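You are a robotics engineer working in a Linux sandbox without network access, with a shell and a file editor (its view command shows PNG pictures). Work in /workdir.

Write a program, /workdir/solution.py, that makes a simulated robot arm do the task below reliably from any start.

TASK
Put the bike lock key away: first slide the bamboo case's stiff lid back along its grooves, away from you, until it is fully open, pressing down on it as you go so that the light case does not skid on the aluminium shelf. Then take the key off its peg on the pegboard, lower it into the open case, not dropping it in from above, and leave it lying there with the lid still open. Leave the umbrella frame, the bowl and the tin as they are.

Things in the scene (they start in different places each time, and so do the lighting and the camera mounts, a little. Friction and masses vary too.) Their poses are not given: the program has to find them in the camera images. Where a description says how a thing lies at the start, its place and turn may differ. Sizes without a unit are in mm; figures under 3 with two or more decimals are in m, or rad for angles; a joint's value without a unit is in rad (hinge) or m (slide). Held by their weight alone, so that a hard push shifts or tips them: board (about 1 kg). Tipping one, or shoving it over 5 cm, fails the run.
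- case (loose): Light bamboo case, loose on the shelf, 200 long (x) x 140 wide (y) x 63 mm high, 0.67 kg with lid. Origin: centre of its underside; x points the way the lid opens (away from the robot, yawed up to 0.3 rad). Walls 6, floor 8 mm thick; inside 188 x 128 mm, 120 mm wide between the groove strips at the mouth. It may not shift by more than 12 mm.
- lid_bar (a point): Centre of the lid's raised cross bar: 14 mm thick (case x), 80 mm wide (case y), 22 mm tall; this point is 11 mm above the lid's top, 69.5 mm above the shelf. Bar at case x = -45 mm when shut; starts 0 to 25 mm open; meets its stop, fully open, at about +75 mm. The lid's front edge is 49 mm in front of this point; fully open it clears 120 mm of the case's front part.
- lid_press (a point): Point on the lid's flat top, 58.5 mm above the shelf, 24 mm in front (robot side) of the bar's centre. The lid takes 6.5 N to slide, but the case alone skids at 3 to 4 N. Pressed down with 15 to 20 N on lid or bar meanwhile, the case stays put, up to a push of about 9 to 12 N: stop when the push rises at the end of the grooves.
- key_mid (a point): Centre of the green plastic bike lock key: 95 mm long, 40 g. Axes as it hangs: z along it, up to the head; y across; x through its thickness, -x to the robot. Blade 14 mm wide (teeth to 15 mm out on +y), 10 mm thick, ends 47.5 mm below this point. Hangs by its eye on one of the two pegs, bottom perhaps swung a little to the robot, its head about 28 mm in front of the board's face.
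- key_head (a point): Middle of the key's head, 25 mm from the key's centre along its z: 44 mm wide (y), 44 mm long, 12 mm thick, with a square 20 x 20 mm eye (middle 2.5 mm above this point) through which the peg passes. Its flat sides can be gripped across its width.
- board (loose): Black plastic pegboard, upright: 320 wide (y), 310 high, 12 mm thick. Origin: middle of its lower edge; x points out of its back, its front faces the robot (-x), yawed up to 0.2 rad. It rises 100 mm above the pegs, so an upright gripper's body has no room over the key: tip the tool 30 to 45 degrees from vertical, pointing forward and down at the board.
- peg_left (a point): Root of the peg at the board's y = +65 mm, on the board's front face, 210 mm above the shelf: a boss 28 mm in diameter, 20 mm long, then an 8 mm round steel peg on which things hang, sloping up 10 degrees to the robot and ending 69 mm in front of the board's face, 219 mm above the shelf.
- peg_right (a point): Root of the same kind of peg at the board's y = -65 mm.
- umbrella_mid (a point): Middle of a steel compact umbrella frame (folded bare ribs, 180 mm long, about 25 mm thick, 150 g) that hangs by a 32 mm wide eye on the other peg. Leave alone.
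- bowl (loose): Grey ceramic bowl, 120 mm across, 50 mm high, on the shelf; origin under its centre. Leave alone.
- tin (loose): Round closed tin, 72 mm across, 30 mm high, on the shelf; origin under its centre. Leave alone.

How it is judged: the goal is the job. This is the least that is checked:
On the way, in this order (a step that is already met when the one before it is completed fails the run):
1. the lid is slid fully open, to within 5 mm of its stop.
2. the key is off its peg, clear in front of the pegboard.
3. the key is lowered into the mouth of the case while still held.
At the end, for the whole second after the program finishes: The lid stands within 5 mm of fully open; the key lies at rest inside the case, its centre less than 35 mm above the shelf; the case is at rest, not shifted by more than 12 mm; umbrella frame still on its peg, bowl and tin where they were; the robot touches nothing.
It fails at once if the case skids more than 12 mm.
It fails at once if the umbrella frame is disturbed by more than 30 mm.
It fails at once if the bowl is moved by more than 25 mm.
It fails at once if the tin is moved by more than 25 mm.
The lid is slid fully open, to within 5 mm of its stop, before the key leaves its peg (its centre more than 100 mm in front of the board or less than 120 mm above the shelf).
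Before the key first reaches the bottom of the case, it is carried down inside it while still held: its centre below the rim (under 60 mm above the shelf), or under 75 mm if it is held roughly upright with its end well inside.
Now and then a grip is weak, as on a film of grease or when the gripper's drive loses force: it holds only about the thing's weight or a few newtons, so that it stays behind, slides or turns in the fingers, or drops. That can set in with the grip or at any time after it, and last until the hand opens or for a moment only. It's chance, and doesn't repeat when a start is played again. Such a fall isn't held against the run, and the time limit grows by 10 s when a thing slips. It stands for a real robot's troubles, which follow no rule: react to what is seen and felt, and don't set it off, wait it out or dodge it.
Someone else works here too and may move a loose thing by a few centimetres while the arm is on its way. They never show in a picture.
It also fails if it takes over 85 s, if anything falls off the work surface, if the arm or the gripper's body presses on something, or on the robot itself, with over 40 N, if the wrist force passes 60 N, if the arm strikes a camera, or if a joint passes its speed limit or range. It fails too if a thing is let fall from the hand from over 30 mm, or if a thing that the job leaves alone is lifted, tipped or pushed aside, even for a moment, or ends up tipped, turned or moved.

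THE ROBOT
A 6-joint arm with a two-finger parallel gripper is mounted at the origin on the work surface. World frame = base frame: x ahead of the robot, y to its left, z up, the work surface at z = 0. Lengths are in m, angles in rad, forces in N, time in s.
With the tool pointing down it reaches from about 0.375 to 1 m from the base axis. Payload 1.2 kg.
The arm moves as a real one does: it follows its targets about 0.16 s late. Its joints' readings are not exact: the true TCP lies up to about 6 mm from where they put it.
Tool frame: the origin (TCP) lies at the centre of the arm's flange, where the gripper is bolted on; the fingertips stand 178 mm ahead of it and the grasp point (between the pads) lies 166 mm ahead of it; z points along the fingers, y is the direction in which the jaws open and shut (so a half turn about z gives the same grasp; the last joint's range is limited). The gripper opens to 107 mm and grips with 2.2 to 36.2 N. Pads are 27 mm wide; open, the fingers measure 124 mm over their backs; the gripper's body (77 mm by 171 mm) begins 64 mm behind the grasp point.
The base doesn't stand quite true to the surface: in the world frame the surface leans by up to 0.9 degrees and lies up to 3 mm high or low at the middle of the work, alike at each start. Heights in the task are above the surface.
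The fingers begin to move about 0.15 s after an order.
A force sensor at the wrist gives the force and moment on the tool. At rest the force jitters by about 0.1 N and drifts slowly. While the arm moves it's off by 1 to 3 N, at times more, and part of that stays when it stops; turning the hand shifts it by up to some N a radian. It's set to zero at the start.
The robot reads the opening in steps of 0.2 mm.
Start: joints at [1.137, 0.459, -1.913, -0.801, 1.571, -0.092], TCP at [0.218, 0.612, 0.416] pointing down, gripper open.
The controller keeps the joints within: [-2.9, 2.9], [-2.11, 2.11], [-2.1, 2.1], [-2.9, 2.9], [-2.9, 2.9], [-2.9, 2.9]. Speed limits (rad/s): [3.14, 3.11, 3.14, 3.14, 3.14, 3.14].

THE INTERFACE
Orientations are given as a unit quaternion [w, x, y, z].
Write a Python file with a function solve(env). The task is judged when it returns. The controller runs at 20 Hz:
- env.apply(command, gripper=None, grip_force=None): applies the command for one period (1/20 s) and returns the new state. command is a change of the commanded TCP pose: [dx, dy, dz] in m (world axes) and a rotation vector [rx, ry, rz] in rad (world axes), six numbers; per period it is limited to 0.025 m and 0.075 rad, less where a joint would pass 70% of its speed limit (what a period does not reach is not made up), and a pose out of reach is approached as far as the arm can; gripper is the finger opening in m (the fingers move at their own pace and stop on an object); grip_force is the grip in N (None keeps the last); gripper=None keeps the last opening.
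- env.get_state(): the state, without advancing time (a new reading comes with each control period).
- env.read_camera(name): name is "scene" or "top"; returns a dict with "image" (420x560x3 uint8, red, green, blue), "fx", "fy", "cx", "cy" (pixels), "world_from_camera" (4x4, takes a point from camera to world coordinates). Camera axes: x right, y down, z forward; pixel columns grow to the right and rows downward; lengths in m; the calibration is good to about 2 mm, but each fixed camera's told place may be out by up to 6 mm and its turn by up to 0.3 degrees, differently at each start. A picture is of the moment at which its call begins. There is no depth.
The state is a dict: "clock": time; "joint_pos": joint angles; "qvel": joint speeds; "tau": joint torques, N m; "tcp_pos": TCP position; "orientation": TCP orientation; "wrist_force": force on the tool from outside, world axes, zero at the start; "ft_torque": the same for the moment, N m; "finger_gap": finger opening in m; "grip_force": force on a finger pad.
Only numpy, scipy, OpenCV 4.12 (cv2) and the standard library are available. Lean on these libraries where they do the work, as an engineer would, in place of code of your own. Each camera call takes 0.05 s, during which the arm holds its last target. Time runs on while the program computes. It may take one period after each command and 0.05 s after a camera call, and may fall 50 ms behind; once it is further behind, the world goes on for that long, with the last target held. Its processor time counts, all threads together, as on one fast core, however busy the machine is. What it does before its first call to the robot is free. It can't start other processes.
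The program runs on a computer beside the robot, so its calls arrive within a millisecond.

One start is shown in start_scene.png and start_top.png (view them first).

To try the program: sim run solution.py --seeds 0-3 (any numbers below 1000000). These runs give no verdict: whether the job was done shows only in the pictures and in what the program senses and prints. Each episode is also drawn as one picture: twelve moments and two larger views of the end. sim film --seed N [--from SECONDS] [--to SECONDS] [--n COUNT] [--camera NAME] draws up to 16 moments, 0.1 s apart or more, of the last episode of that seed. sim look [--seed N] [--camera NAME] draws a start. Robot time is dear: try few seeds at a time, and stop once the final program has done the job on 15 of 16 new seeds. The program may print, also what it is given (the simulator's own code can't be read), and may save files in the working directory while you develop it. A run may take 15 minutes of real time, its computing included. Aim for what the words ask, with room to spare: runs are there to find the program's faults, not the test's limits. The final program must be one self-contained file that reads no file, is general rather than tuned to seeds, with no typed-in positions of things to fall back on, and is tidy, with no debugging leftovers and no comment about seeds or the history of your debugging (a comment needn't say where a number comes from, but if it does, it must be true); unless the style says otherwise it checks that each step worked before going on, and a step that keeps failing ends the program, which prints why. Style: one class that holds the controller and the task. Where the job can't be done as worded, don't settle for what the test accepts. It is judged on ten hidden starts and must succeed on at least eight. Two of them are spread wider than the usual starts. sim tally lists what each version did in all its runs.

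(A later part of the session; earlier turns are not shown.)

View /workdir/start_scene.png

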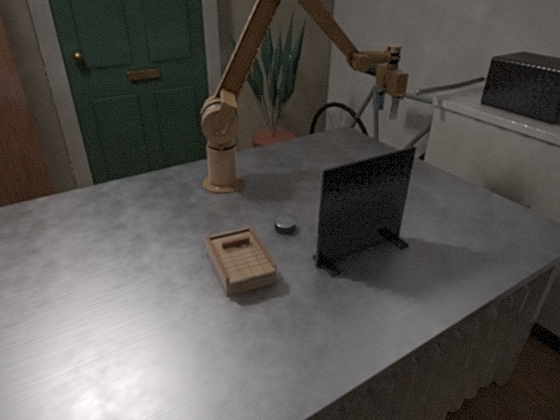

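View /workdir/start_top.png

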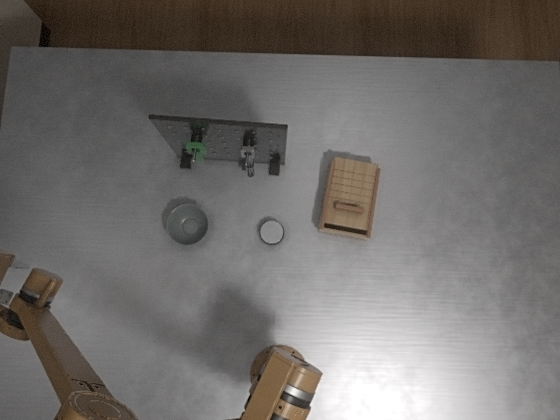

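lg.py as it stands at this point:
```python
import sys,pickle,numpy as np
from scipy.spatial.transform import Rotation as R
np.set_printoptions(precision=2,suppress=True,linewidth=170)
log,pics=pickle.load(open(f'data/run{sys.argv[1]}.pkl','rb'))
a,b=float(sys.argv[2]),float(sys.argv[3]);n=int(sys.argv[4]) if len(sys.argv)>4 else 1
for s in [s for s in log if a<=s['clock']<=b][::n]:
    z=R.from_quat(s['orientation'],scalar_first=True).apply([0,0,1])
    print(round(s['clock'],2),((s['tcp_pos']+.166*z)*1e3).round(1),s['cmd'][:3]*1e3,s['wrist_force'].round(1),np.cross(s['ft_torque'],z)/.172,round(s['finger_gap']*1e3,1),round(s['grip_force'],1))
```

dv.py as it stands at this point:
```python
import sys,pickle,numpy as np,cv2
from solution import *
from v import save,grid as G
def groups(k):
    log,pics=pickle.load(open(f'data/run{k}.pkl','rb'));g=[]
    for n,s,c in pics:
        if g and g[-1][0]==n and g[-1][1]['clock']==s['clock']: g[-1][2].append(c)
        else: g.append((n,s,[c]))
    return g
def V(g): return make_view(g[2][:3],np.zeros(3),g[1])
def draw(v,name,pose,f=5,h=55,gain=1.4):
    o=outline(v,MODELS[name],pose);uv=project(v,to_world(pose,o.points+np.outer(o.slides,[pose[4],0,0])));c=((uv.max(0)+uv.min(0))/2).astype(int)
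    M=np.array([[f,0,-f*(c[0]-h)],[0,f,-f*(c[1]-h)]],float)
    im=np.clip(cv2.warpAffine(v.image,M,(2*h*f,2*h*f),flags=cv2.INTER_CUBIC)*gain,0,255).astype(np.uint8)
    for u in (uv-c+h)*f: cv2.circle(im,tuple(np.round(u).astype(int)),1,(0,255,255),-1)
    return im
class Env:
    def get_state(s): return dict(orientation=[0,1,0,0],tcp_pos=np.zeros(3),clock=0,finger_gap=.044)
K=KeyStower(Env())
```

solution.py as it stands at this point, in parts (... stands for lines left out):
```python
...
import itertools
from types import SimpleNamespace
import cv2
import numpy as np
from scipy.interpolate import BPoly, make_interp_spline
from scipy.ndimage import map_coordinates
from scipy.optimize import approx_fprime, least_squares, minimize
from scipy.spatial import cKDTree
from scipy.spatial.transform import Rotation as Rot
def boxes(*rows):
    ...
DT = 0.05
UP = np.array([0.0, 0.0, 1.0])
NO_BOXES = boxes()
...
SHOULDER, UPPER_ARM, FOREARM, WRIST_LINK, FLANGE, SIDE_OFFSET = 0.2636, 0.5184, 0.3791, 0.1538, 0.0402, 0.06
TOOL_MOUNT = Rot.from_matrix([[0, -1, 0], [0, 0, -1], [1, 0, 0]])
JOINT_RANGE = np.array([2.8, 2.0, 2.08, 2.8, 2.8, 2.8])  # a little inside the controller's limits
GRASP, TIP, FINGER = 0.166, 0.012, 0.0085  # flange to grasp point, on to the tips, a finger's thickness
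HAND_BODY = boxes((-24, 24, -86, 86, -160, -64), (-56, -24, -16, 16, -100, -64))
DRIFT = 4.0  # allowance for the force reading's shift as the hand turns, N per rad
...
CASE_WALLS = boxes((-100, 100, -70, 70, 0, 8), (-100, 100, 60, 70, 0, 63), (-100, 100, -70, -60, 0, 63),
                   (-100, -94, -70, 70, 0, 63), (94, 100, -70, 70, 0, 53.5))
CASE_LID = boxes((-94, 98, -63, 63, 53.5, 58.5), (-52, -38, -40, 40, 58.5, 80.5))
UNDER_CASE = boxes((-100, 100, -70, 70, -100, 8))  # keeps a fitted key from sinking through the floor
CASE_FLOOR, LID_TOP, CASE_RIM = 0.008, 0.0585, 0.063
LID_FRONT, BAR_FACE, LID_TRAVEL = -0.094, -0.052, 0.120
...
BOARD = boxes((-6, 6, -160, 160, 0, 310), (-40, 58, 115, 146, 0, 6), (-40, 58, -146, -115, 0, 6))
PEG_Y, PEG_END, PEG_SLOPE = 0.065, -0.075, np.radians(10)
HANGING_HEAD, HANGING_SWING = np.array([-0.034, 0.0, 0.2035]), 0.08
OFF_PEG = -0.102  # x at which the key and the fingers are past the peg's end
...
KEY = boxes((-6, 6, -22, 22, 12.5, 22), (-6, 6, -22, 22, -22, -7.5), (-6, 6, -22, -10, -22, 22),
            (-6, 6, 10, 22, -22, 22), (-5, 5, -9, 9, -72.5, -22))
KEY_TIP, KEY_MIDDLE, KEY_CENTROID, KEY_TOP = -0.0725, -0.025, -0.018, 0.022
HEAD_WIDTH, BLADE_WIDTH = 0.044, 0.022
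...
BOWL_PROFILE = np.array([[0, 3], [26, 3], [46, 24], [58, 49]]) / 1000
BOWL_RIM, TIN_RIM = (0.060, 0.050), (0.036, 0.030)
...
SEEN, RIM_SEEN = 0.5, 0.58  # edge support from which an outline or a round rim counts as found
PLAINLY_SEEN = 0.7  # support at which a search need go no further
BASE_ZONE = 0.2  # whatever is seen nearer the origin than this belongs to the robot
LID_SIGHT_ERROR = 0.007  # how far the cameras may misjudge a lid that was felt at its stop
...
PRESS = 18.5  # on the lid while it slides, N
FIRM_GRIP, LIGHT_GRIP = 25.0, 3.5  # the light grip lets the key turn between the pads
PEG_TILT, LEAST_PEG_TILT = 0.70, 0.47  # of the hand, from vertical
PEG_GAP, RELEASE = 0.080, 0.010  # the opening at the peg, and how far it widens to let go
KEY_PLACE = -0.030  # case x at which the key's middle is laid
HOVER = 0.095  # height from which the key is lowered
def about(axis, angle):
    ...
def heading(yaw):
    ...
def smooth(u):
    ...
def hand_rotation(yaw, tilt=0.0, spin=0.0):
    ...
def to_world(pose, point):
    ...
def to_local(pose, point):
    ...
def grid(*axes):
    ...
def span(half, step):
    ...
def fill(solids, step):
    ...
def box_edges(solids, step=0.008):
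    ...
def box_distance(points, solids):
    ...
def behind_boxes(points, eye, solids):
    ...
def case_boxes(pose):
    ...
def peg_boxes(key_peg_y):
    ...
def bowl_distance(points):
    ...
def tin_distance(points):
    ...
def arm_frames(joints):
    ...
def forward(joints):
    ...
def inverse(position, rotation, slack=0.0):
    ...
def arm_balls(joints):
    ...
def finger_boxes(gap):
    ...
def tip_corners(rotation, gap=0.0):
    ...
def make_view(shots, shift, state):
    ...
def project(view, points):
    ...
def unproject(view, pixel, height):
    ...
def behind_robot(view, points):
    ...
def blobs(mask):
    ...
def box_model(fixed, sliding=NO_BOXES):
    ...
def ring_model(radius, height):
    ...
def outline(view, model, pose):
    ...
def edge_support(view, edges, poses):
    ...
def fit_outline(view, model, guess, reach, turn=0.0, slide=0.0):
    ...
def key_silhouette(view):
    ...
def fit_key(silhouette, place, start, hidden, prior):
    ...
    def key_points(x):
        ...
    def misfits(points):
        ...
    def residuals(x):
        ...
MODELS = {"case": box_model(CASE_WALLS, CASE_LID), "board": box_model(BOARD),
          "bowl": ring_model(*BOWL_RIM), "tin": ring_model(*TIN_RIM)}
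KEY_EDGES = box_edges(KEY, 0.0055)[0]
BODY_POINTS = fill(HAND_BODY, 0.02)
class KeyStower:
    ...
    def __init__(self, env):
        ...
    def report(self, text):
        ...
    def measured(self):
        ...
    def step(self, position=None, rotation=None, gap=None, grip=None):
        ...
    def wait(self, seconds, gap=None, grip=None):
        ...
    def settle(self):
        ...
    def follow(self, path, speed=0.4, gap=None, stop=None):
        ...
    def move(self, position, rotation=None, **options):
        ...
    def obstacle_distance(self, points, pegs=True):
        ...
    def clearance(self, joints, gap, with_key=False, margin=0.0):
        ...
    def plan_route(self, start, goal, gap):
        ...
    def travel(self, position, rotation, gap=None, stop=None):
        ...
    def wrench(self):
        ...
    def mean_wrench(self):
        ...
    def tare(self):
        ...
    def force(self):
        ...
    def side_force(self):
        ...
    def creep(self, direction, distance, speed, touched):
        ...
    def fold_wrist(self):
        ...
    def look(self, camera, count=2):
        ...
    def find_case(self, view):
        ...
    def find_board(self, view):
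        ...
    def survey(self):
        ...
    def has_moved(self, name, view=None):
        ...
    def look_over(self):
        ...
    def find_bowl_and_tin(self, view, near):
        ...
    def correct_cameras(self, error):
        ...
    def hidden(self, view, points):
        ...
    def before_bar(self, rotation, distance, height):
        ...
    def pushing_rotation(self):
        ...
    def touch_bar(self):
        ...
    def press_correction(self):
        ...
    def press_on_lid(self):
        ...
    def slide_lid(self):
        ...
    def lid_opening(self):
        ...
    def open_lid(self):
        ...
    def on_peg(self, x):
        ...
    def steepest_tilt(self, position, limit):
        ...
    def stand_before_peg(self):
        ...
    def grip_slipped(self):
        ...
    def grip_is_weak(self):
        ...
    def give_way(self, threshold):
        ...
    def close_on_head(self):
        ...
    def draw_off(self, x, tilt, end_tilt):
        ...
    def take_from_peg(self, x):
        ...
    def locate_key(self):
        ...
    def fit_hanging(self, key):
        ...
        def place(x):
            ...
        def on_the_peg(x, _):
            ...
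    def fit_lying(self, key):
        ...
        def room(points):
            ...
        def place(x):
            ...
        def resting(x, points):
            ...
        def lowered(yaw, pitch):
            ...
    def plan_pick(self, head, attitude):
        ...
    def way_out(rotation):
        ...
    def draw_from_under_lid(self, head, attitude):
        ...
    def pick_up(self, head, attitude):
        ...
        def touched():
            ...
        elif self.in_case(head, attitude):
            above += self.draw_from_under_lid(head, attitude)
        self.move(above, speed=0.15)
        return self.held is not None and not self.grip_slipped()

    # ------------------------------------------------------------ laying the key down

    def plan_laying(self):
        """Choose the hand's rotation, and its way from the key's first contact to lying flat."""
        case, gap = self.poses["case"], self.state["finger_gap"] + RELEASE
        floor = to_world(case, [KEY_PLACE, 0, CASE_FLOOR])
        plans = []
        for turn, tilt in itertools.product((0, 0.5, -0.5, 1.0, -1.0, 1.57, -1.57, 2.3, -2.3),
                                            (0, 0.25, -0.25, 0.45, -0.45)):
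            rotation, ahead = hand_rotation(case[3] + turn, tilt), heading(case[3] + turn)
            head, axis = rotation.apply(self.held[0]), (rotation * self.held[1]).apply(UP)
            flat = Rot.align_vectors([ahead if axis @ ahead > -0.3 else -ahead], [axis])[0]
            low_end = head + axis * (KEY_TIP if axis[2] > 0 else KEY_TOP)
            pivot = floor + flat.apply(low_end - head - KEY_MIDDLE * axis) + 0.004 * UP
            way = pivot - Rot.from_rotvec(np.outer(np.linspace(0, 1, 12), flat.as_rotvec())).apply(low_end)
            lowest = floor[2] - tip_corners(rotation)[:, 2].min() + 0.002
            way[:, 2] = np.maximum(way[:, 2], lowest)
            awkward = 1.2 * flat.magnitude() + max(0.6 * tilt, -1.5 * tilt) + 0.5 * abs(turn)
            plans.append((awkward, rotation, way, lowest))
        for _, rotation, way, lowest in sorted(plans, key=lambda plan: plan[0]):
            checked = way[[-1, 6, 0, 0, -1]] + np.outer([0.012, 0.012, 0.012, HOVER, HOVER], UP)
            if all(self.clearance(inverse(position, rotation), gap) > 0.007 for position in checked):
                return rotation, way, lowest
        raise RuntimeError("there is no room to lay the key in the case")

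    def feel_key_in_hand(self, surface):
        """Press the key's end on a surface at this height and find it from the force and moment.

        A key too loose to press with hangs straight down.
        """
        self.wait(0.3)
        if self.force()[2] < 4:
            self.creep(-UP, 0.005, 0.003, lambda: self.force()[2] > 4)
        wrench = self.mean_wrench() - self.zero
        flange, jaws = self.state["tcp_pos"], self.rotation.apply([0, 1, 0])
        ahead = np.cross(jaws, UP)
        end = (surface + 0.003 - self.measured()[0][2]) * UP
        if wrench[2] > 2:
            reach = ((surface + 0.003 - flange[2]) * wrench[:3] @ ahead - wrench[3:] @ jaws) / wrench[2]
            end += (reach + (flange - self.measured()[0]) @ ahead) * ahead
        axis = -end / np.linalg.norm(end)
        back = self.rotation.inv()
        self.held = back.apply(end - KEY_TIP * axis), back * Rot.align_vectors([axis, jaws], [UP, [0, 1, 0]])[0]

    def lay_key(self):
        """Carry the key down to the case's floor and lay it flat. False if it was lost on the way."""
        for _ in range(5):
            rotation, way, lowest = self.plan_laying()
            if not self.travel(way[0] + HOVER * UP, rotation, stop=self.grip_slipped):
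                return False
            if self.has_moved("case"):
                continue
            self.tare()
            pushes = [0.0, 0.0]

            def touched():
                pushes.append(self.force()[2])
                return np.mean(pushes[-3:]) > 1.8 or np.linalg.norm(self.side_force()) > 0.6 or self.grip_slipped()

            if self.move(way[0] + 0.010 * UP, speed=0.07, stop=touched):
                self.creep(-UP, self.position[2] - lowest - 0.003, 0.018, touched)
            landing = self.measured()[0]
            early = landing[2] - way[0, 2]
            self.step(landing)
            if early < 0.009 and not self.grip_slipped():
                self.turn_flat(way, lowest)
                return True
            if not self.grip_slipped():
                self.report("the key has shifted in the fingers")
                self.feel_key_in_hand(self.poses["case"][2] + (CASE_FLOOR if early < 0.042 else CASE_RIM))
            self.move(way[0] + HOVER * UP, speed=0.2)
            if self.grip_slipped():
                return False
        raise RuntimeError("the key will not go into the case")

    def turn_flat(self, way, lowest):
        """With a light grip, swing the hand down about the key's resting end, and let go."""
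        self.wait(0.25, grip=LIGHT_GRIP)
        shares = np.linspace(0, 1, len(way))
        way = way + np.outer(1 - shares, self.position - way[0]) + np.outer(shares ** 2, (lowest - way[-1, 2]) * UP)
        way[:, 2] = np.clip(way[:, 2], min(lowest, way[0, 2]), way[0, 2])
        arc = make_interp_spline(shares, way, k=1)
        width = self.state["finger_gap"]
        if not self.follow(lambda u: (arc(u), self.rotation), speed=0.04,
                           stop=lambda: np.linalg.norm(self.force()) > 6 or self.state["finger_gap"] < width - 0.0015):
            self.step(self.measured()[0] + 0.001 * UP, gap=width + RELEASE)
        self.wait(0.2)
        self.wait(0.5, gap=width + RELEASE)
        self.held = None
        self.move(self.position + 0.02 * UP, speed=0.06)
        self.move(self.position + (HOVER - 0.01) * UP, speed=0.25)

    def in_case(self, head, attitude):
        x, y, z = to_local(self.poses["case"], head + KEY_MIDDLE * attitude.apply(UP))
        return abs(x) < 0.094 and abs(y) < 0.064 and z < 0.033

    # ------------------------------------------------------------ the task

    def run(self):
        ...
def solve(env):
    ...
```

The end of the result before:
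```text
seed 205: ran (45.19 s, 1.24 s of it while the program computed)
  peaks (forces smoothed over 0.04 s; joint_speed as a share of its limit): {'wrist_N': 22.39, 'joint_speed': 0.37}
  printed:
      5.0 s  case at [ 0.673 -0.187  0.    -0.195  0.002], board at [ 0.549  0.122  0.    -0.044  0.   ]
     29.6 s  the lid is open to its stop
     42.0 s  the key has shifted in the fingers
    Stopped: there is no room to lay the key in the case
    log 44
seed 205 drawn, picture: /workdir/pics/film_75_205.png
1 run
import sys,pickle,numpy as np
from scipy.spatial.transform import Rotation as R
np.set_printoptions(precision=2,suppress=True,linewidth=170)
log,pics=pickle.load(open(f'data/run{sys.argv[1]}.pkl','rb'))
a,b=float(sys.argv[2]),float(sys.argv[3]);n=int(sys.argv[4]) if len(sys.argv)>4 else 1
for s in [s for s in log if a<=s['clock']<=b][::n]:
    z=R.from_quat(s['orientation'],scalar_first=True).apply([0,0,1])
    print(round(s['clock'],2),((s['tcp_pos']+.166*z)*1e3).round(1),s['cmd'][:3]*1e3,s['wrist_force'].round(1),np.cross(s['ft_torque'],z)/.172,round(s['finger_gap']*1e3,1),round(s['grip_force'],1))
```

```bash
cd /workdir; python lg.py 44 40.2 44.3
```

```text
40.2 [ 626.7 -179.7  168.1] [0. 0. 0.] [-0.4  1.   0. ] [-1.04  0.22 -0.27] 43.9 25.0
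40.25 [ 627.  -179.7  168.3] [0. 0. 0.] [-0.2  1.1 -0.1] [-1.05  0.14 -0.27] 43.9 25.0
40.3 [ 627.1 -179.6  168.4] [0. 0. 0.] [-0.4  0.8 -0.2] [-1.02  0.19 -0.27] 43.9 25.0
40.54 [ 627.3 -179.4  167.5] [0. 0. 0.] [-0.3  1.1 -0.7] [-1.07  0.2  -0.28] 43.9 25.0
40.59 [ 627.3 -179.4  167.4] [0. 0. 0.] [-0.2  1.  -0.3] [-1.1   0.26 -0.29] 43.9 25.0
40.64 [ 627.3 -179.4  167.3] [0. 0. 0.] [-0.2  0.9 -0.2] [-1.12  0.21 -0.29] 43.9 25.0
40.69 [ 627.3 -179.4  167.2] [0. 0. 0.] [-0.3  0.9 -0.3] [-1.03  0.24 -0.27] 43.9 25.0
40.74 [ 627.3 -179.4  167.2] [ 0.    0.   -0.18] [-0.1  0.9 -0.5] [-1.02  0.25 -0.27] 43.9 25.0
40.79 [ 627.3 -179.4  167.2] [ 0.    0.   -0.54] [-0.3  1.1 -0.2] [-1.03  0.21 -0.27] 43.9 25.0
40.84 [ 627.3 -179.4  167.1] [ 0.    0.   -0.87] [-0.3  1.  -0.4] [-1.08  0.26 -0.28] 43.9 25.0
40.89 [ 627.3 -179.4  166.9] [ 0.    0.   -1.18] [-0.4  0.9 -0.2] [-1.06  0.26 -0.28] 43.9 25.0
40.94 [ 627.5 -179.5  166.4] [ 0.    0.   -1.47] [-0.7  0.9  0.1] [-1.09  0.17 -0.28] 43.9 25.0
40.99 [ 627.6 -179.5  165.5] [ 0.    0.   -1.74] [-0.6  1.1 -0.1] [-0.97  0.19 -0.25] 43.9 25.0
41.04 [ 627.6 -179.5  164.3] [ 0.  0. -2.] [-0.   1.4  0.2] [-1.02  0.2  -0.27] 43.9 25.0
41.09 [ 627.6 -179.5  162.7] [ 0.    0.   -2.23] [0.5 0.9 0.1] [-0.98  0.21 -0.26] 43.9 25.0
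41.14 [ 627.5 -179.5  160.8] [ 0.    0.   -2.44] [-0.2  0.6  0.7] [-1.07  0.2  -0.28] 43.9 25.0
41.19 [ 627.5 -179.4  158.7] [ 0.   -0.   -2.63] [0.1 1.2 0.7] [-1.04  0.16 -0.27] 43.9 25.0
41.24 [ 627.4 -179.4  156.5] [ 0.   0.  -2.8] [0.4 1.  0. ] [-1.02  0.21 -0.27] 43.9 25.0
41.29 [ 627.4 -179.4  154. ] [ 0.    0.   -2.95] [-0.2  0.4 -0.7] [-0.99  0.18 -0.26] 43.9 25.0
41.34 [ 627.4 -179.4  151.3] [ 0.    0.   -3.08] [ 0.3 -0.5  0.8] [-0.97  0.19 -0.25] 43.9 25.0
41.39 [ 627.4 -179.4  148.5] [ 0.    0.   -3.19] [-0.2  0.   1.3] [-1.02  0.15 -0.26] 43.9 25.0
41.44 [ 627.4 -179.4  145.6] [ 0.    0.   -3.28] [-0.4  0.2 -0.8] [-1.12  0.21 -0.29] 43.9 25.0
41.49 [ 627.4 -179.4  142.5] [ 0.    0.   -3.35] [-0.1  1.1 -1.5] [-1.    0.17 -0.26] 43.9 25.0
41.54 [ 627.4 -179.4  139.3] [ 0.   0.  -3.4] [ 0.6  1.4 -0. ] [-0.99  0.24 -0.26] 43.9 25.0
41.59 [ 627.4 -179.4  136. ] [ 0.    0.   -3.44] [-0.6  0.3  0.2] [-1.06  0.22 -0.28] 43.9 25.0
41.64 [ 627.4 -179.4  132.7] [ 0.   -0.   -3.45] [-0.4  1.1 -0. ] [-1.05  0.21 -0.27] 43.9 25.0
41.69 [ 627.4 -179.4  129.3] [ 0.    0.   -3.44] [ 0.6  1.  -0. ] [-1.03  0.24 -0.27] 43.9 25.0
41.74 [ 627.4 -179.4  125.9] [ 0.   0.  -3.4] [-0.9  1.2 -0.3] [-1.05  0.24 -0.27] 43.9 25.0
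41.79 [ 627.4 -179.4  122.5] [ 0.    0.   -3.35] [-0.9 -0.6  0. ] [-1.04  0.19 -0.27] 43.9 25.0
41.84 [ 627.4 -179.4  119.1] [ 0.    0.   -3.28] [-0.9  0.4 -0. ] [-1.06  0.18 -0.27] 43.9 25.0
41.89 [ 627.4 -179.4  115.7] [ 0.    0.   -3.19] [-0.5  1.1  0.2] [-0.96  0.14 -0.25] 43.9 25.0
41.94 [ 627.4 -179.4  112.4] [ 0.    0.   -3.08] [-1.   0.6 -0.3] [-1.08  0.25 -0.28] 43.9 25.0
41.99 [ 628.3 -178.8  109.9] [ 0.    0.   -2.95] [ 5.4  3.5 11. ] [7.84 2.95 1.85] 43.9 25.0
42.04 [ 629.3 -178.8  107.9] [0.87 0.61 9.75] [ 7.6  2.4 11.1] [9.1  2.16 2.23] 43.9 25.0
42.09 [ 629.7 -178.8  107.1] [0. 0. 0.] [6.  2.2 9. ] [6.46 1.66 1.58] 43.9 25.0
42.14 [ 629.5 -178.7  107.5] [0. 0. 0.] [4.3 1.7 3.6] [4.92 1.06 1.2 ] 43.9 25.0
42.19 [ 629.4 -178.6  107.8] [0. 0. 0.] [3.5 1.3 1.5] [4.01 0.46 1.  ] 43.9 25.0
42.24 [ 629.  -178.7  108.2] [0. 0. 0.] [3.  0.3 1.4] [ 3.37 -0.23  0.86] 43.9 25.0
42.29 [ 628.6 -178.7  108.5] [0. 0. 0.] [2.2 0.5 1.6] [ 2.6  -0.5   0.68] 43.9 25.0
42.34 [ 628.4 -178.6  108.8] [0. 0. 0.] [2.1 0.6 0.9] [ 1.88 -0.39  0.49] 43.9 25.0
42.39 [ 628.2 -178.6  108.9] [ 0.    0.   -0.15] [1.5 0.9 0.3] [ 1.32 -0.32  0.35] 43.9 25.0
42.44 [ 628.1 -178.5  109.1] [ 0.    0.   -0.15] [1.4 0.6 0.2] [ 0.86 -0.24  0.22] 43.9 25.0
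42.49 [ 628.1 -178.5  109.1] [ 0.    0.   -0.15] [0.9 0.5 0.5] [ 0.6  -0.13  0.16] 43.9 25.0
42.54 [ 628.1 -178.5  109.1] [ 0.    0.   -0.15] [0.7 0.3 0.5] [ 0.48 -0.13  0.13] 43.9 25.0
42.59 [ 628.1 -178.5  109.1] [ 0.    0.   -0.15] [1.1 0.7 0.5] [ 0.51 -0.14  0.13] 43.9 25.0
42.64 [ 628.1 -178.5  109.1] [ 0.    0.   -0.15] [0.9 0.7 0.5] [ 0.53 -0.19  0.14] 43.9 25.0
42.69 [ 628.1 -178.5  109.1] [ 0.    0.   -0.15] [1.  0.6 0.4] [ 0.5  -0.12  0.13] 43.9 25.0
42.74 [ 628.1 -178.5  109.1] [ 0.    0.   -0.15] [0.9 0.6 0.5] [0.61 0.03 0.15] 43.9 25.0
42.79 [ 628.1 -178.6  109.1] [ 0.    0.   -0.15] [0.7 1.1 0.5] [0.34 0.26 0.07] 43.9 25.0
42.84 [ 628.1 -178.6  109.1] [ 0.    0.   -0.15] [0.4 1.2 0.9] [ 0.03  0.58 -0.02] 43.9 25.0
42.89 [ 628.2 -178.6  109.1] [ 0.    0.   -0.15] [0.3 1.  0.7] [-0.22  0.63 -0.09] 43.9 25.0
42.94 [ 628.2 -178.6  109. ] [ 0.    0.   -0.15] [0.3 0.9 1. ] [-0.27  0.66 -0.1 ] 43.9 25.0
42.99 [ 628.2 -178.7  109. ] [ 0.    0.   -0.15] [0.2 1.2 1.4] [-0.35  0.69 -0.12] 43.9 25.0
43.04 [ 628.2 -178.7  109. ] [ 0.    0.   -0.15] [0.3 1.  1.5] [-0.35  0.59 -0.12] 43.9 25.0
43.09 [ 628.3 -178.8  108.9] [ 0.    0.   -0.15] [0.3 1.3 1.4] [-0.34  0.5  -0.11] 43.9 25.0
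43.14 [ 628.3 -178.8  108.8] [ 0.    0.   -0.15] [0.2 1.6 2. ] [-0.19  0.51 -0.07] 43.9 25.0
43.19 [ 628.4 -178.8  108.7] [ 0.    0.   -0.15] [0.5 1.4 3. ] [-0.03  0.5  -0.03] 43.9 25.0
43.24 [ 628.4 -178.8  108.6] [ 0.    0.   -0.15] [0.8 1.  4.2] [0.48 0.46 0.1 ] 43.9 25.0
43.29 [ 628.4 -178.8  108.5] [0. 0. 0.] [1.  1.  5.1] [0.74 0.36 0.17] 43.9 25.0
43.34 [ 628.4 -178.8  108.4] [0. 0. 0.] [1.4 1.1 5.9] [1.15 0.29 0.27] 43.9 25.0
43.39 [ 628.4 -178.8  108.4] [0. 0. 0.] [1.9 0.8 6.4] [1.25 0.29 0.3 ] 43.9 25.0
43.44 [ 628.4 -178.8  108.4] [0. 0. 0.] [1.5 1.  6.4] [1.21 0.31 0.29] 43.9 25.0
43.49 [ 628.4 -178.8  108.4] [-0.03 -0.02  2.05] [1.3 0.9 6.7] [1.16 0.27 0.28] 43.9 25.0
43.54 [ 628.4 -178.8  108.4] [-0.08 -0.06  5.5 ] [1.6 0.8 6.6] [1.15 0.4  0.27] 43.9 25.0
43.59 [ 628.2 -178.8  108.8] [-0.12 -0.08  7.97] [-0.3  1.   0.4] [0.26 0.23 0.05] 43.9 25.0
43.64 [ 627.5 -178.6  110.7] [-0.14 -0.1   9.45] [-0.6  0.1 -1.1] [-1.1   0.31 -0.29] 43.9 25.0
43.69 [ 626.9 -178.5  115.5] [-0.14 -0.1   9.94] [-0.7  1.2 -1.1] [-1.26  0.24 -0.32] 43.9 25.0
43.74 [ 626.9 -178.7  122.9] [-0.14 -0.1   9.45] [-0.7  0.5 -0.5] [-1.21  0.24 -0.31] 43.9 25.0
43.79 [ 627.1 -178.9  132.2] [-0.12 -0.08  7.97] [-1.3  0.   0.1] [-1.04  0.17 -0.26] 43.9 25.0
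43.84 [ 627.5 -179.2  142.2] [-0.08 -0.06  5.5 ] [-1.1  1.3  1.3] [-0.99  0.15 -0.25] 43.9 25.0
43.89 [ 627.7 -179.4  151.5] [-0.03 -0.02  2.05] [-0.8  1.1  1.5] [-0.89  0.16 -0.23] 43.9 25.0
```

```bash
cd /workdir; cat sh.py; python - <<'E'
from dv import *
g=groups(44)
for i,x in enumerate(g): print(i,x[0],x[1]['clock'])
E
python lg.py 44 20 26.5 4 | cut -c1-130; python lg.py 44 30 37 3 | cut -c1-130
```

```text
import sys,pickle,numpy as np,cv2
from solution import *
from v import save,grid as G
log,pics=pickle.load(open(f'data/run{sys.argv[1]}.pkl','rb'))
groups=[]
for n,s,c in pics:
    if groups and groups[-1][0]==n and groups[-1][1]['clock']==s['clock']: groups[-1][2].append(c)
    else: groups.append((n,s,[c]))
print([(i,g[0],round(g[1]['clock'],1)) for i,g in enumerate(groups)])
out=[]
for a in sys.argv[2:]:
    i,x,y,z=a.split(',');n,s,c=groups[int(i)];v=make_view(c,np.zeros(3),s)
    u=project(v,np.array([x,y,z],float));h=50;f=6
    M=np.array([[f,0,-f*(u[0]-h)],[0,f,-f*(u[1]-h)]])
    im=cv2.warpAffine(v.image*1.5,M,(600,600),flags=cv2.INTER_CUBIC);m=cv2.warpAffine(v.green.astype(np.uint8),M,(600,600),flags=cv2.INTER_NEAREST)
    im[m>cv2.erode(m,None)]=(255,0,0);out.append(im)
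while len(out)%3: out.append(out[0]*0)
save('z.png',G(out,3))
0 top 5.0
1 scene 5.0
2 scene 12.05
3 scene 17.0667
4 scene 25.0167
5 scene 29.5917
6 top 29.5917
7 scene 29.5917
8 scene 40.3
20.02 [ 619.5 -176.3   67.8] [ 1.1  -0.11  0.05] [-6.4  2.5 19.6] [-2.52  1.12 -0.82] 0.4 9.3
20.22 [ 623.7 -177.    67.8] [ 1.48 -0.23 -0.  ] [-5.8  0.8 18.3] [-2.86  0.32 -0.88] 0.4 8.9
20.42 [ 629.4 -178.1   67.7] [ 1.72 -0.32 -0.02] [-6.3  1.3 18.4] [-3.1   0.14 -0.94] 0.4 8.8
20.62 [ 636.1 -179.3   67.7] [ 1.72 -0.32 -0.03] [-6.7  1.1 18.2] [-3.03  0.07 -0.91] 0.4 8.8
20.82 [ 643.  -180.7   67.6] [ 1.72 -0.35 -0.03] [-6.5  0.9 17.6] [-2.97  0.35 -0.91] 0.4 8.7
21.02 [ 649.9 -182.    67.6] [ 1.73 -0.29 -0.05] [-6.6  1.6 17.7] [-3.04  0.45 -0.94] 0.4 8.6
21.22 [ 656.9 -183.3   67.5] [ 1.72 -0.31 -0.03] [-6.8  1.4 17. ] [-3.02  0.22 -0.92] 0.4 8.6
21.42 [ 663.8 -184.6   67.5] [ 1.72 -0.34 -0.06] [-6.9  0.9 17.5] [-3.11  0.2  -0.95] 0.4 8.7
21.62 [ 670.7 -185.9   67.4] [ 1.72 -0.31 -0.03] [-5.6  1.2 17.3] [-2.95  0.42 -0.91] 0.4 8.7
21.82 [ 677.7 -187.2   67.3] [ 1.72 -0.3  -0.04] [-6.8  1.1 17.5] [-3.    0.42 -0.93] 0.4 8.7
22.02 [ 684.6 -188.5   67.3] [ 1.72 -0.3  -0.02] [-6.4  1.7 16.9] [-3.08  0.32 -0.95] 0.4 8.7
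22.22 [ 691.5 -189.8   67.2] [ 1.71 -0.36 -0.  ] [-6.1  0.8 18.3] [-3.05  0.16 -0.93] 0.4 8.7
22.42 [ 698.4 -191.1   67.2] [ 1.74 -0.23 -0.03] [-6.5  0.5 17.5] [-3.09  0.44 -0.95] 0.4 8.6
22.62 [ 705.3 -192.4   67.1] [ 1.49 -0.22 -0.03] [-6.3  2.3 17.8] [-3.11  0.33 -0.96] 0.4 8.6
22.82 [ 711.4 -193.6   67.1] [ 1.   -0.21 -0.02] [-6.7  0.3 17.3] [-3.02 -0.19 -0.9 ] 0.4 8.7
23.02 [ 715.6 -194.4   67. ] [ 0.65 -0.08 -0.01] [-5.5  1.2 18.3] [-2.93 -0.04 -0.88] 0.4 8.8
23.22 [ 718.4 -194.9   67. ] [ 0.4  -0.12 -0.01] [-6.2  0.7 18.1] [-2.91 -0.22 -0.86] 0.4 8.7
23.42 [ 720.3 -195.2   67. ] [ 0.4  -0.06 -0.03] [-6.7  1.  18. ] [-3.02  0.08 -0.92] 0.4 8.7
23.62 [ 721.9 -195.6   67. ] [ 0.39 -0.09 -0.03] [-6.5  0.6 18.2] [-2.97 -0.02 -0.89] 0.4 8.7
23.82 [ 723.5 -195.9   66.9] [ 0.39 -0.09 -0.04] [-6.8  0.8 17.9] [-2.89  0.02 -0.87] 0.4 8.8
24.02 [ 725.1 -196.2   66.9] [ 0.39 -0.07 -0.02] [-6.8  1.4 18.2] [-2.81  0.13 -0.86] 0.4 8.9
24.22 [ 725.4 -196.2   66.8] [0. 0. 0.] [-6.8  0.4 22.3] [-1.81 -0.6  -0.51] 0.4 10.9
24.42 [ 725.3 -196.2   66.9] [-0.24 -0.18  1.67] [-4.  -0.1 17.5] [-0.82 -0.99 -0.19] 0.4 8.7
24.62 [ 725.1 -196.1   67.6] [-0.07 -0.05  0.47] [-0.2 -0.4  0.9] [-0.68  0.12 -0.22] 0.4 0.2
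24.82 [ 723.2 -195.5   74.8] [-0.9   0.18 11.02] [-0.1  0.4  0. ] [-1.19  0.26 -0.37] 0.4 0.0
25.02 [ 721.  -195.2  112.3] [-0.21  0.04  2.58] [ 0.3  1.2 -1.5] [-1.03  0.25 -0.33] 0.4 0.0
25.39 [ 718.2 -194.8  131. ] [-2.59  0.28  2.78] [-0.2  0.   0.4] [-1.1   0.21 -0.34] 5.0 0.0
25.59 [ 708.7 -193.6  140.3] [-5.43  1.16  5.24] [ 0.8 -0.7 -0.5] [-1.01  0.25 -0.32] 43.9 0.0
25.79 [ 688.8 -189.3  160.9] [-8.09  2.9   6.6 ] [-0.2 -1.1 -0.5] [-1.01  0.21 -0.32] 77.9 0.0
25.99 [ 658.1 -178.7  186.8] [-10.31   5.23   6.79] [-0.1  1.5  0.6] [-1.06  0.15 -0.33] 80.0 0.0
26.19 [ 618.2 -159.6  214.2] [-11.82   7.53   5.97] [ 0.5 -0.3  1.2] [-1.06  0.1  -0.33] 80.0 0.0
26.39 [ 571.9 -130.9  238.7] [-12.48   9.17   4.52] [ 0.2 -0.  -0.7] [-1.14  0.22 -0.36] 80.0 0.0
30.2 [455.3 188.2 211.3] [0. 0. 0.] [-0.6  0.5  0.1] [-1.93  0.03 -1.63] 80.0 0.0
30.35 [455.3 188.2 211.3] [0. 0. 0.] [-0.8  0.7  0. ] [-1.95 -0.01 -1.64] 80.0 0.0
30.5 [455.5 188.2 211.3] [ 0.81 -0.04 -0.15] [-0.7  0.3  0. ] [-1.95  0.04 -1.64] 80.0 0.0
30.65 [457.5 188.2 211. ] [ 1.61 -0.07 -0.3 ] [-0.7  0.6  0.9] [-1.95  0.08 -1.65] 80.0 0.0
30.8 [461.6 188.  210.2] [ 2.22 -0.1  -0.42] [-0.1  0.6 -0.5] [-1.91  0.1  -1.61] 80.0 0.0
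30.95 [467.6 187.7 209. ] [ 2.64 -0.11 -0.49] [-0.6  0.1 -0.1] [-1.9   0.03 -1.6 ] 80.0 0.0
31.1 [475.  187.3 207.6] [ 2.86 -0.12 -0.54] [-0.1  0.9 -0.1] [-1.87  0.01 -1.58] 80.0 0.0
31.25 [483.4 186.9 206. ] [ 2.89 -0.13 -0.54] [-0.9  1.   0.6] [-1.86  0.09 -1.57] 80.0 0.0
31.4 [491.9 186.6 204.4] [ 2.73 -0.12 -0.51] [-1.   0.5  0.7] [-1.92  0.03 -1.61] 80.0 0.0
31.55 [500.2 186.2 202.8] [ 2.38 -0.1  -0.45] [-0.3  0.4  1.2] [-1.88  0.09 -1.59] 80.0 0.0
31.7 [507.6 185.9 201.4] [ 1.84 -0.08 -0.34] [-0.4  0.7 -0.6] [-1.98  0.16 -1.67] 80.0 0.0
31.85 [513.6 185.6 200.3] [ 1.1  -0.05 -0.21] [-0.6  0.5  0.6] [-1.9   0.01 -1.6 ] 80.0 0.0
32.0 [517.5 185.4 199.6] [ 0.17 -0.01 -0.03] [-0.7  0.9 -0.1] [-1.89 -0.02 -1.59] 80.0 0.0
32.15 [518.9 185.4 199.3] [0. 0. 0.] [-0.6  0.9 -0.2] [-1.94  0.04 -1.63] 80.0 0.0
32.3 [519.2 185.4 199.4] [0. 0. 0.] [-0.7  0.8 -0.2] [-1.93  0.01 -1.63] 80.0 0.0
32.45 [519.2 185.4 199.4] [0. 0. 0.] [-0.9  0.8  0.1] [-1.96  0.09 -1.65] 80.0 0.0
32.6 [519.2 185.4 199.3] [0. 0. 0.] [-0.7  0.8  0. ] [-1.9   0.08 -1.6 ] 75.4 0.0
32.75 [519.3 185.4 199.3] [0. 0. 0.] [-0.8  0.8 -0.2] [-1.94  0.03 -1.63] 64.9 0.0
32.9 [519.3 185.4 199.3] [0. 0. 0.] [-0.7  0.9 -0.1] [-1.97  0.11 -1.66] 61.5 0.0
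33.05 [519.3 185.4 199.3] [0. 0. 0.] [-0.9  1.1 -0.3] [-1.97  0.02 -1.66] 58.4 0.0
33.2 [519.3 185.4 199.3] [0. 0. 0.] [-0.6  1.1 -0.1] [-1.97  0.1  -1.66] 55.6 0.0
33.35 [519.3 185.4 199.3] [0. 0. 0.] [-0.4  0.8 -0. ] [-1.97  0.07 -1.66] 52.5 0.0
33.5 [519.3 185.4 199.3] [0. 0. 0.] [-0.5  0.9 -0.4] [-1.94  0.08 -1.63] 49.5 0.0
33.65 [519.3 185.4 199.3] [0.02 0.4  0.  ] [-0.7  1.  -0.2] [-1.81  0.35 -1.53] 46.6 0.1
33.8 [519.5 185.5 199.3] [0. 0. 0.] [-0.6  0.8 -0.1] [-1.88  0.08 -1.58] 45.8 0.0
33.95 [519.5 185.7 199.3] [0. 0. 0.] [-0.9  0.7 -0.1] [-1.83 -0.16 -1.54] 44.1 13.1
34.1 [519.4 186.  199.3] [0. 0. 0.] [-0.6  0.4 -0.1] [-1.77 -0.25 -1.48] 44.1 20.2
34.25 [519.4 186.  199.3] [0.   0.   0.33] [-0.7  0.7 -0.1] [-1.7  -0.2  -1.42] 43.9 25.0
34.4 [519.1 186.  199.4] [0.   0.   1.08] [-0.4  1.4 -0.4] [-2.06  0.04 -1.73] 43.9 25.0
34.55 [519.  186.  201.8] [-0.14  0.01  0.02] [-1.7  0.4 -0.3] [-2.11 -0.02 -1.77] 43.9 25.0
34.7 [519.  186.  203.7] [-0.89  0.04  0.16] [-1.   0.7  0.1] [-2.15  0.03 -1.81] 43.9 25.0
34.85 [517.  185.6 204.2] [-1.5   0.07  0.26] [-0.7  0.5 -0.3] [-2.07 -0.03 -1.74] 43.9 25.0
35.0 [512.9 185.8 204.9] [-1.98  0.09  0.35] [-0.   1.  -0.4] [-2.11  0.05 -1.77] 43.9 25.0
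35.15 [507.4 186.2 205.9] [-2.32  0.1   0.41] [-0.2  0.8 -0.4] [-2.09  0.04 -1.76] 43.9 25.0
35.3 [500.8 186.6 207.1] [-2.52  0.11  0.45] [-0.7  1.  -0.5] [-2.08  0.03 -1.75] 43.9 25.0
35.45 [493.4 186.9 208.4] [-2.59  0.11  0.46] [-0.8  0.7 -0.2] [-2.13 -0.02 -1.79] 43.9 25.0
35.6 [485.8 187.3 209.8] [-2.52  0.11  0.45] [-0.6  0.6  0. ] [-2.09  0.04 -1.76] 43.9 25.0
35.75 [478.2 187.6 211.1] [-2.32  0.1   0.41] [-0.2  0.2 -0.4] [-2.11 -0.01 -1.78] 43.9 25.0
35.9 [471.1 187.9 212.4] [-1.98  0.09  0.35] [-0.1  1.   0.3] [-2.13  0.07 -1.79] 43.9 25.0
36.05 [464.9 188.2 213.5] [-1.5   0.07  0.26] [-0.9  1.1 -0.3] [-2.09  0.08 -1.76] 43.9 25.0
36.2 [460.  188.4 214.3] [-0.89  0.04  0.16] [-0.8  0.8 -0.2] [-2.11  0.07 -1.77] 43.9 25.0
36.35 [456.8 188.5 214.9] [-0.14  0.01  0.02] [-0.8  0.2 -0.4] [-2.06  0.13 -1.74] 43.9 25.0
36.5 [453.  188.7 215.4] [ 1.5  -0.07  5.29] [-0.7  0.5 -1.6] [-2.15  0.04 -1.75] 43.9 25.0
36.65 [441.1 189.6 216. ] [ 0.66 -0.03  1.3 ] [-1.8  0.4 -0.9] [-1.95  0.02 -1.26] 43.9 25.0
36.8 [432.5 189.7 214.7] [-1.39 -0.06  1.01] [-0.4  1.1 -0.4] [-1.85  0.04 -0.99] 43.9 25.0
36.95 [427.4 189.3 216.8] [-2.75 -0.38  2.01] [ 0.   1.1 -1.2] [-1.67  0.07 -0.85] 43.9 25.0
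```

```bash
cd /workdir; python - <<'E'
from dv import *
g=groups(44);n,s,c=g[8];v=V(g[8])
im=np.mean([x['image'] for x in c],0)
r=Rot.from_quat(s['orientation'],scalar_first=True);p=s['tcp_pos']+.166*r.apply(UP)
u=project(v,p-[0,0,.05]);f=8;h=60
M=np.array([[f,0,-f*(u[0]-h)],[0,f,-f*(u[1]-h)]])
cv2.imwrite('z.png',np.clip(cv2.warpAffine(im*1.3,M,(960,960),flags=cv2.INTER_CUBIC),0,255).astype(np.uint8)[...,::-1])
print(v.eye)
# landing heights in all logged runs
import glob
for k in range(10,45):
    try: log,_=pickle.load(open(f'data/run{k}.pkl','rb'))
    except Exception: continue
    P=[];
    for s in log:
        r=Rot.from_quat(s['orientation'],scalar_first=True);z=r.apply(UP);P.append([s['clock'],*(s['tcp_pos']+.166*z),np.arccos(-z[2]),s['grip_force'],s['finger_gap'],s['wrist_force'][2]])
    P=np.array(P)
    m=np.where((P[:,5]>20)&(abs(P[:,6]-.044)<.003))[0]
    if not len(m): continue
    m=m[:np.argmax(np.r_[np.diff(m),99]>10)+1]
    e=m[-1]; 
    seg=P[max(e-110,0):e]; 
    still=[q for q,w in zip(seg[1:],seg[:-1]) if q[0]-w[0]>.12]
    if still: print(k,'hover',still[-1][1:4].round(3),'tilt',P[e,4].round(2),'early',round((P[e,3]-still[-1][3]+.095)*1e3,1))
E
```

View /workdir/z.png

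```text
[ 1.29415924 -0.60394853  0.77610366]
10 hover [ 0.446 -0.124  0.16 ] tilt 0.0 early -3.2
11 hover [ 0.462 -0.286  0.16 ] tilt 0.0 early -3.5
15 hover [0.551 0.067 0.213] tilt 0.7 early 83.0
19 hover [ 0.508 -0.205  0.159] tilt 0.0 early -5.3
20 hover [ 0.441 -0.188  0.16 ] tilt 0.0 early -2.4
21 hover [ 0.404 -0.248  0.16 ] tilt 0.0 early -3.5
22 hover [ 0.418 -0.282  0.16 ] tilt 0.0 early -1.6
23 hover [ 0.412 -0.137  0.16 ] tilt 0.0 early -0.6
24 hover [ 0.41  -0.204  0.162] tilt 0.0 early -2.5
25 hover [ 0.481 -0.34   0.16 ] tilt 0.0 early -1.6
26 hover [ 0.643 -0.05   0.157] tilt 0.0 early -8.5
27 hover [ 0.442 -0.188  0.16 ] tilt 0.0 early 0.9
30 hover [ 0.46  -0.268  0.16 ] tilt 0.0 early 25.0
31 hover [ 0.478 -0.268  0.159] tilt 0.0 early 94.9
34 hover [ 0.46  -0.268  0.16 ] tilt 0.0 early 25.0
38 hover [ 0.471 -0.219  0.143] tilt 0.0 early 83.2
40 hover [ 0.457 -0.22   0.167] tilt 0.0 early -1.2
42 hover [ 0.623 -0.21   0.159] tilt 0.0 early -4.1
44 hover [ 0.627 -0.179  0.168] tilt 0.25 early 79.0
```

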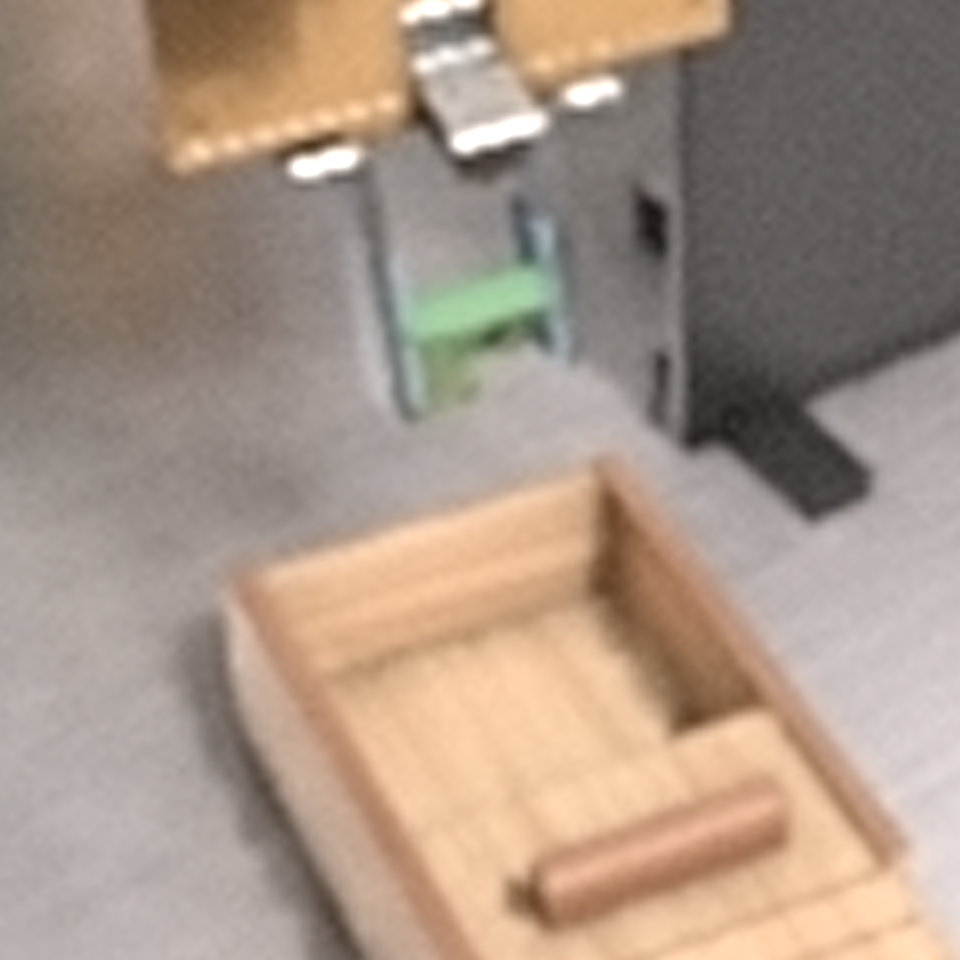

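```bash
cd /workdir; cp solution.py before205.py; python - <<'E'
exec(open('ed.py').read())
between("    def plan_laying(self):","    def turn_flat(",'''    def plan_laying(self):
        """Choose the hand's rotation, the place where it comes down and its way as the key is turned flat."""
        case, gap = self.poses["case"], self.state["finger_gap"] + RELEASE
        floor = to_world(case, [KEY_PLACE, 0, CASE_FLOOR])
        plans = []
        for turn, tilt in itertools.product((0, 0.5, -0.5, 1.0, -1.0, 1.57, -1.57, 2.3, -2.3),
                                            (0, 0.15, 0.25, -0.25, 0.35, 0.45, -0.45)):
            rotation, ahead = hand_rotation(case[3] + turn, tilt), heading(case[3] + turn)
            head, axis = rotation.apply(self.held[0]), (rotation * self.held[1]).apply(UP)
            flat = Rot.align_vectors([ahead if axis @ ahead > -0.3 else -ahead], [axis])[0]
            low_end = head + axis * (KEY_TIP if axis[2] > 0 else KEY_TOP)
            pivot = floor + flat.apply(low_end - head - KEY_MIDDLE * axis) + 0.004 * UP
            way = pivot - Rot.from_rotvec(np.outer(np.linspace(0, 1, 12), flat.as_rotvec())).apply(low_end)
            lowest = floor[2] - tip_corners(rotation)[:, 2].min() + 0.002
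            way[:, 2] = np.maximum(way[:, 2], lowest)
            awkward = 1.2 * flat.magnitude() + max(0.6 * tilt, -1.5 * tilt) + 0.5 * abs(turn)
            plans.append((awkward, rotation, way, lowest))
        for _, rotation, way, lowest in sorted(plans, key=lambda plan: plan[0]):
            entry = way[0] + 0.7 * (way[-1] - way[0]) * [1, 1, 0]  # keeps the key's low end well off the rim
            checked = [*(way[[-1, 6, 0]] + 0.012 * UP), entry + 0.012 * UP, entry + HOVER * UP, way[-1] + HOVER * UP]
            if all(self.clearance(inverse(position, rotation), gap) > 0.007 for position in checked):
                return rotation, entry, way, lowest
        raise RuntimeError("there is no room to lay the key in the case")

    def feel_key_in_hand(self):
        """Press the key's end down and find it where the line of force meets the case's rim or floor.

        A key too loose to press with hangs straight down.
        """
        self.wait(0.3)
        if self.force()[2] < 4:
            self.creep(-UP, 0.005, 0.003, lambda: self.force()[2] > 4)
        wrench = self.mean_wrench() - self.zero
        case, grasp, flange = self.poses["case"], self.measured()[0], self.state["tcp_pos"]
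        jaws = self.rotation.apply([0, 1, 0])
        ahead = np.cross(jaws, UP)
        for surface in (CASE_RIM, CASE_FLOOR):
            height = case[2] + surface + 0.003
            end = (height - grasp[2]) * UP
            if wrench[2] > 2:
                reach = ((height - flange[2]) * wrench[:3] @ ahead - wrench[3:] @ jaws) / wrench[2]
                end += (reach + (flange - grasp) @ ahead) * ahead
            if box_distance(to_local(case, grasp + end)[None], case_boxes(case))[0] < 0.012:
                break
        axis = -end / np.linalg.norm(end)
        back = self.rotation.inv()
        self.held = back.apply(end - KEY_TIP * axis), back * Rot.align_vectors([axis, jaws], [UP, [0, 1, 0]])[0]

    def lay_key(self):
        """Carry the key down to the case's floor and lay it flat. False if it was lost on the way."""
        for _ in range(5):
            rotation, entry, way, lowest = self.plan_laying()
            if not self.travel(entry + HOVER * UP, rotation, stop=self.grip_slipped):
                return False
            if self.has_moved("case"):
                continue
            self.tare()
            pushes = [0.0, 0.0]

            def touched():
                pushes.append(self.force()[2])
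                return np.mean(pushes[-3:]) > 1.8 or np.linalg.norm(self.side_force()) > 0.6 or self.grip_slipped()

            if self.move(entry + 0.010 * UP, speed=0.07, stop=touched):
                self.creep(-UP, self.position[2] - lowest - 0.003, 0.018, touched)
            landing = self.measured()[0]
            early = landing[2] - entry[2]
            self.step(landing)
            if early < 0.009 and not self.grip_slipped():
                self.make_room(way[0] - entry, early)
                self.turn_flat(way, lowest)
                return True
            if not self.grip_slipped():
                self.report("the key has shifted in the fingers")
                self.feel_key_in_hand()
            self.move(entry + HOVER * UP, speed=0.2)
            if self.grip_slipped():
                return False
        raise RuntimeError("the key will not go into the case")

    def make_room(self, shift, early):
        """Set the key's end down nearer the wall. One that landed late is flatter and needs less of the shift."""
        length = np.linalg.norm(shift) + min(early, 0)
        if length > 0.003:
            direction = shift / np.linalg.norm(shift)
            self.move(self.position + 0.003 * UP)
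            if not self.move(self.position + length * direction, speed=0.04,
                             stop=lambda: self.side_force() @ direction < -0.8):
                self.step(self.measured()[0] - 0.002 * direction)
            self.move(self.position - 0.003 * UP)

''')
done()
E
awk 'length>120' solution.py
cat > mc2.py <<'E'
from dv import *
import collections
K.peg_y=.065;res=collections.Counter()
for cx,cy,yaw in [(.40,-.15,0),(.40,-.3,.3),(.5,-.2,-.3),(.62,-.2,.3),(.673,-.187,-.195),(.70,-.25,.3),(.72,-.1,-.3),(.72,-.33,-.3),(.36,-.2,0),(.75,-.2,0)]:
    K.poses=dict(case=np.array([cx,cy,0,yaw,.12]),board=np.array([.55,max(.12,cy+.3),0,0,0]))
    row=[]
    for ang in (-.2,0,.25,.5,.78,1.0,1.3):
      for off in (0,-.015,.01):
        r=hand_rotation(0);att=Rot.from_euler('Y',ang)
        K.held=r.inv().apply(att.apply([0,0,off])),r.inv()*att
        try:
            rot,e,w,l=K.plan_laying();z=rot.apply(UP);row.append('%.2f'%np.arccos(-z[2]))
        except RuntimeError: row.append(' -- ')
    print(cx,cy,' '.join(row))
E
python mc2.py
```

```text
0.4 -0.15 0.25  --  0.25 0.00  --  0.45 0.00  --  0.00 0.00  --  0.00 0.00 0.35 0.00 0.00  --  0.00 0.00 0.35 0.00
0.4 -0.3 0.45  --  0.45 0.45  --  0.45 0.00 0.35 0.00 0.00 0.35 0.00 0.00 0.35 0.00 0.00 0.45 0.00 0.00 0.35 0.00
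0.5 -0.2 0.45  --  0.45 0.45  --  0.45 0.00 0.35 0.00 0.00 0.35 0.00 0.00 0.35 0.00 0.00 0.45 0.00 0.00 0.35 0.00
0.62 -0.2 0.45  --  0.45 0.45  --  0.45 0.00 0.35 0.00 0.00 0.35 0.00 0.00 0.35 0.00 0.00 0.45 0.00 0.00 0.35 0.00
0.673 -0.187 0.45  --  0.45 0.45  --  0.45 0.15 0.35 0.15 0.15 0.35 0.15 0.15 0.35 0.15 0.15 0.45 nan 0.15 0.35 0.00
0.7 -0.25 0.45  --  0.45 0.45  --  0.45 0.25 0.35 0.25 0.25 0.35 0.25 0.25 0.35 0.25 0.25 0.45 0.25 0.25 0.35 0.25
0.72 -0.1 0.45  --  0.45 0.45  --  0.45 0.15 0.35 0.15 0.15 0.35 0.15 0.15 0.35 0.15 0.15 0.45 0.15 0.15 0.35 0.15
0.72 -0.33 0.45  --  0.45 0.45  --  0.45 0.35 0.35 0.25 0.35 0.35 0.25 0.35 0.35 0.25 0.35 0.45 0.25 0.35 0.35 0.25
0.36 -0.2 0.15  --  0.25 0.00  --  0.45 0.00  --  0.00 0.00  --  0.00 0.00  --  0.00 0.00  --  0.00 0.00 0.35 0.00
0.75 -0.2 0.45  --  0.45 0.45  --  0.45 0.25 0.35 0.25 0.25 0.35 0.25 0.25 0.35 0.25 0.25 0.45 0.25 0.25 0.35 0.25
/workdir/mc2.py:12: RuntimeWarning: invalid value encountered in arccos
  rot,e,w,l=K.plan_laying();z=rot.apply(UP);row.append('%.2f'%np.arccos(-z[2]))
```

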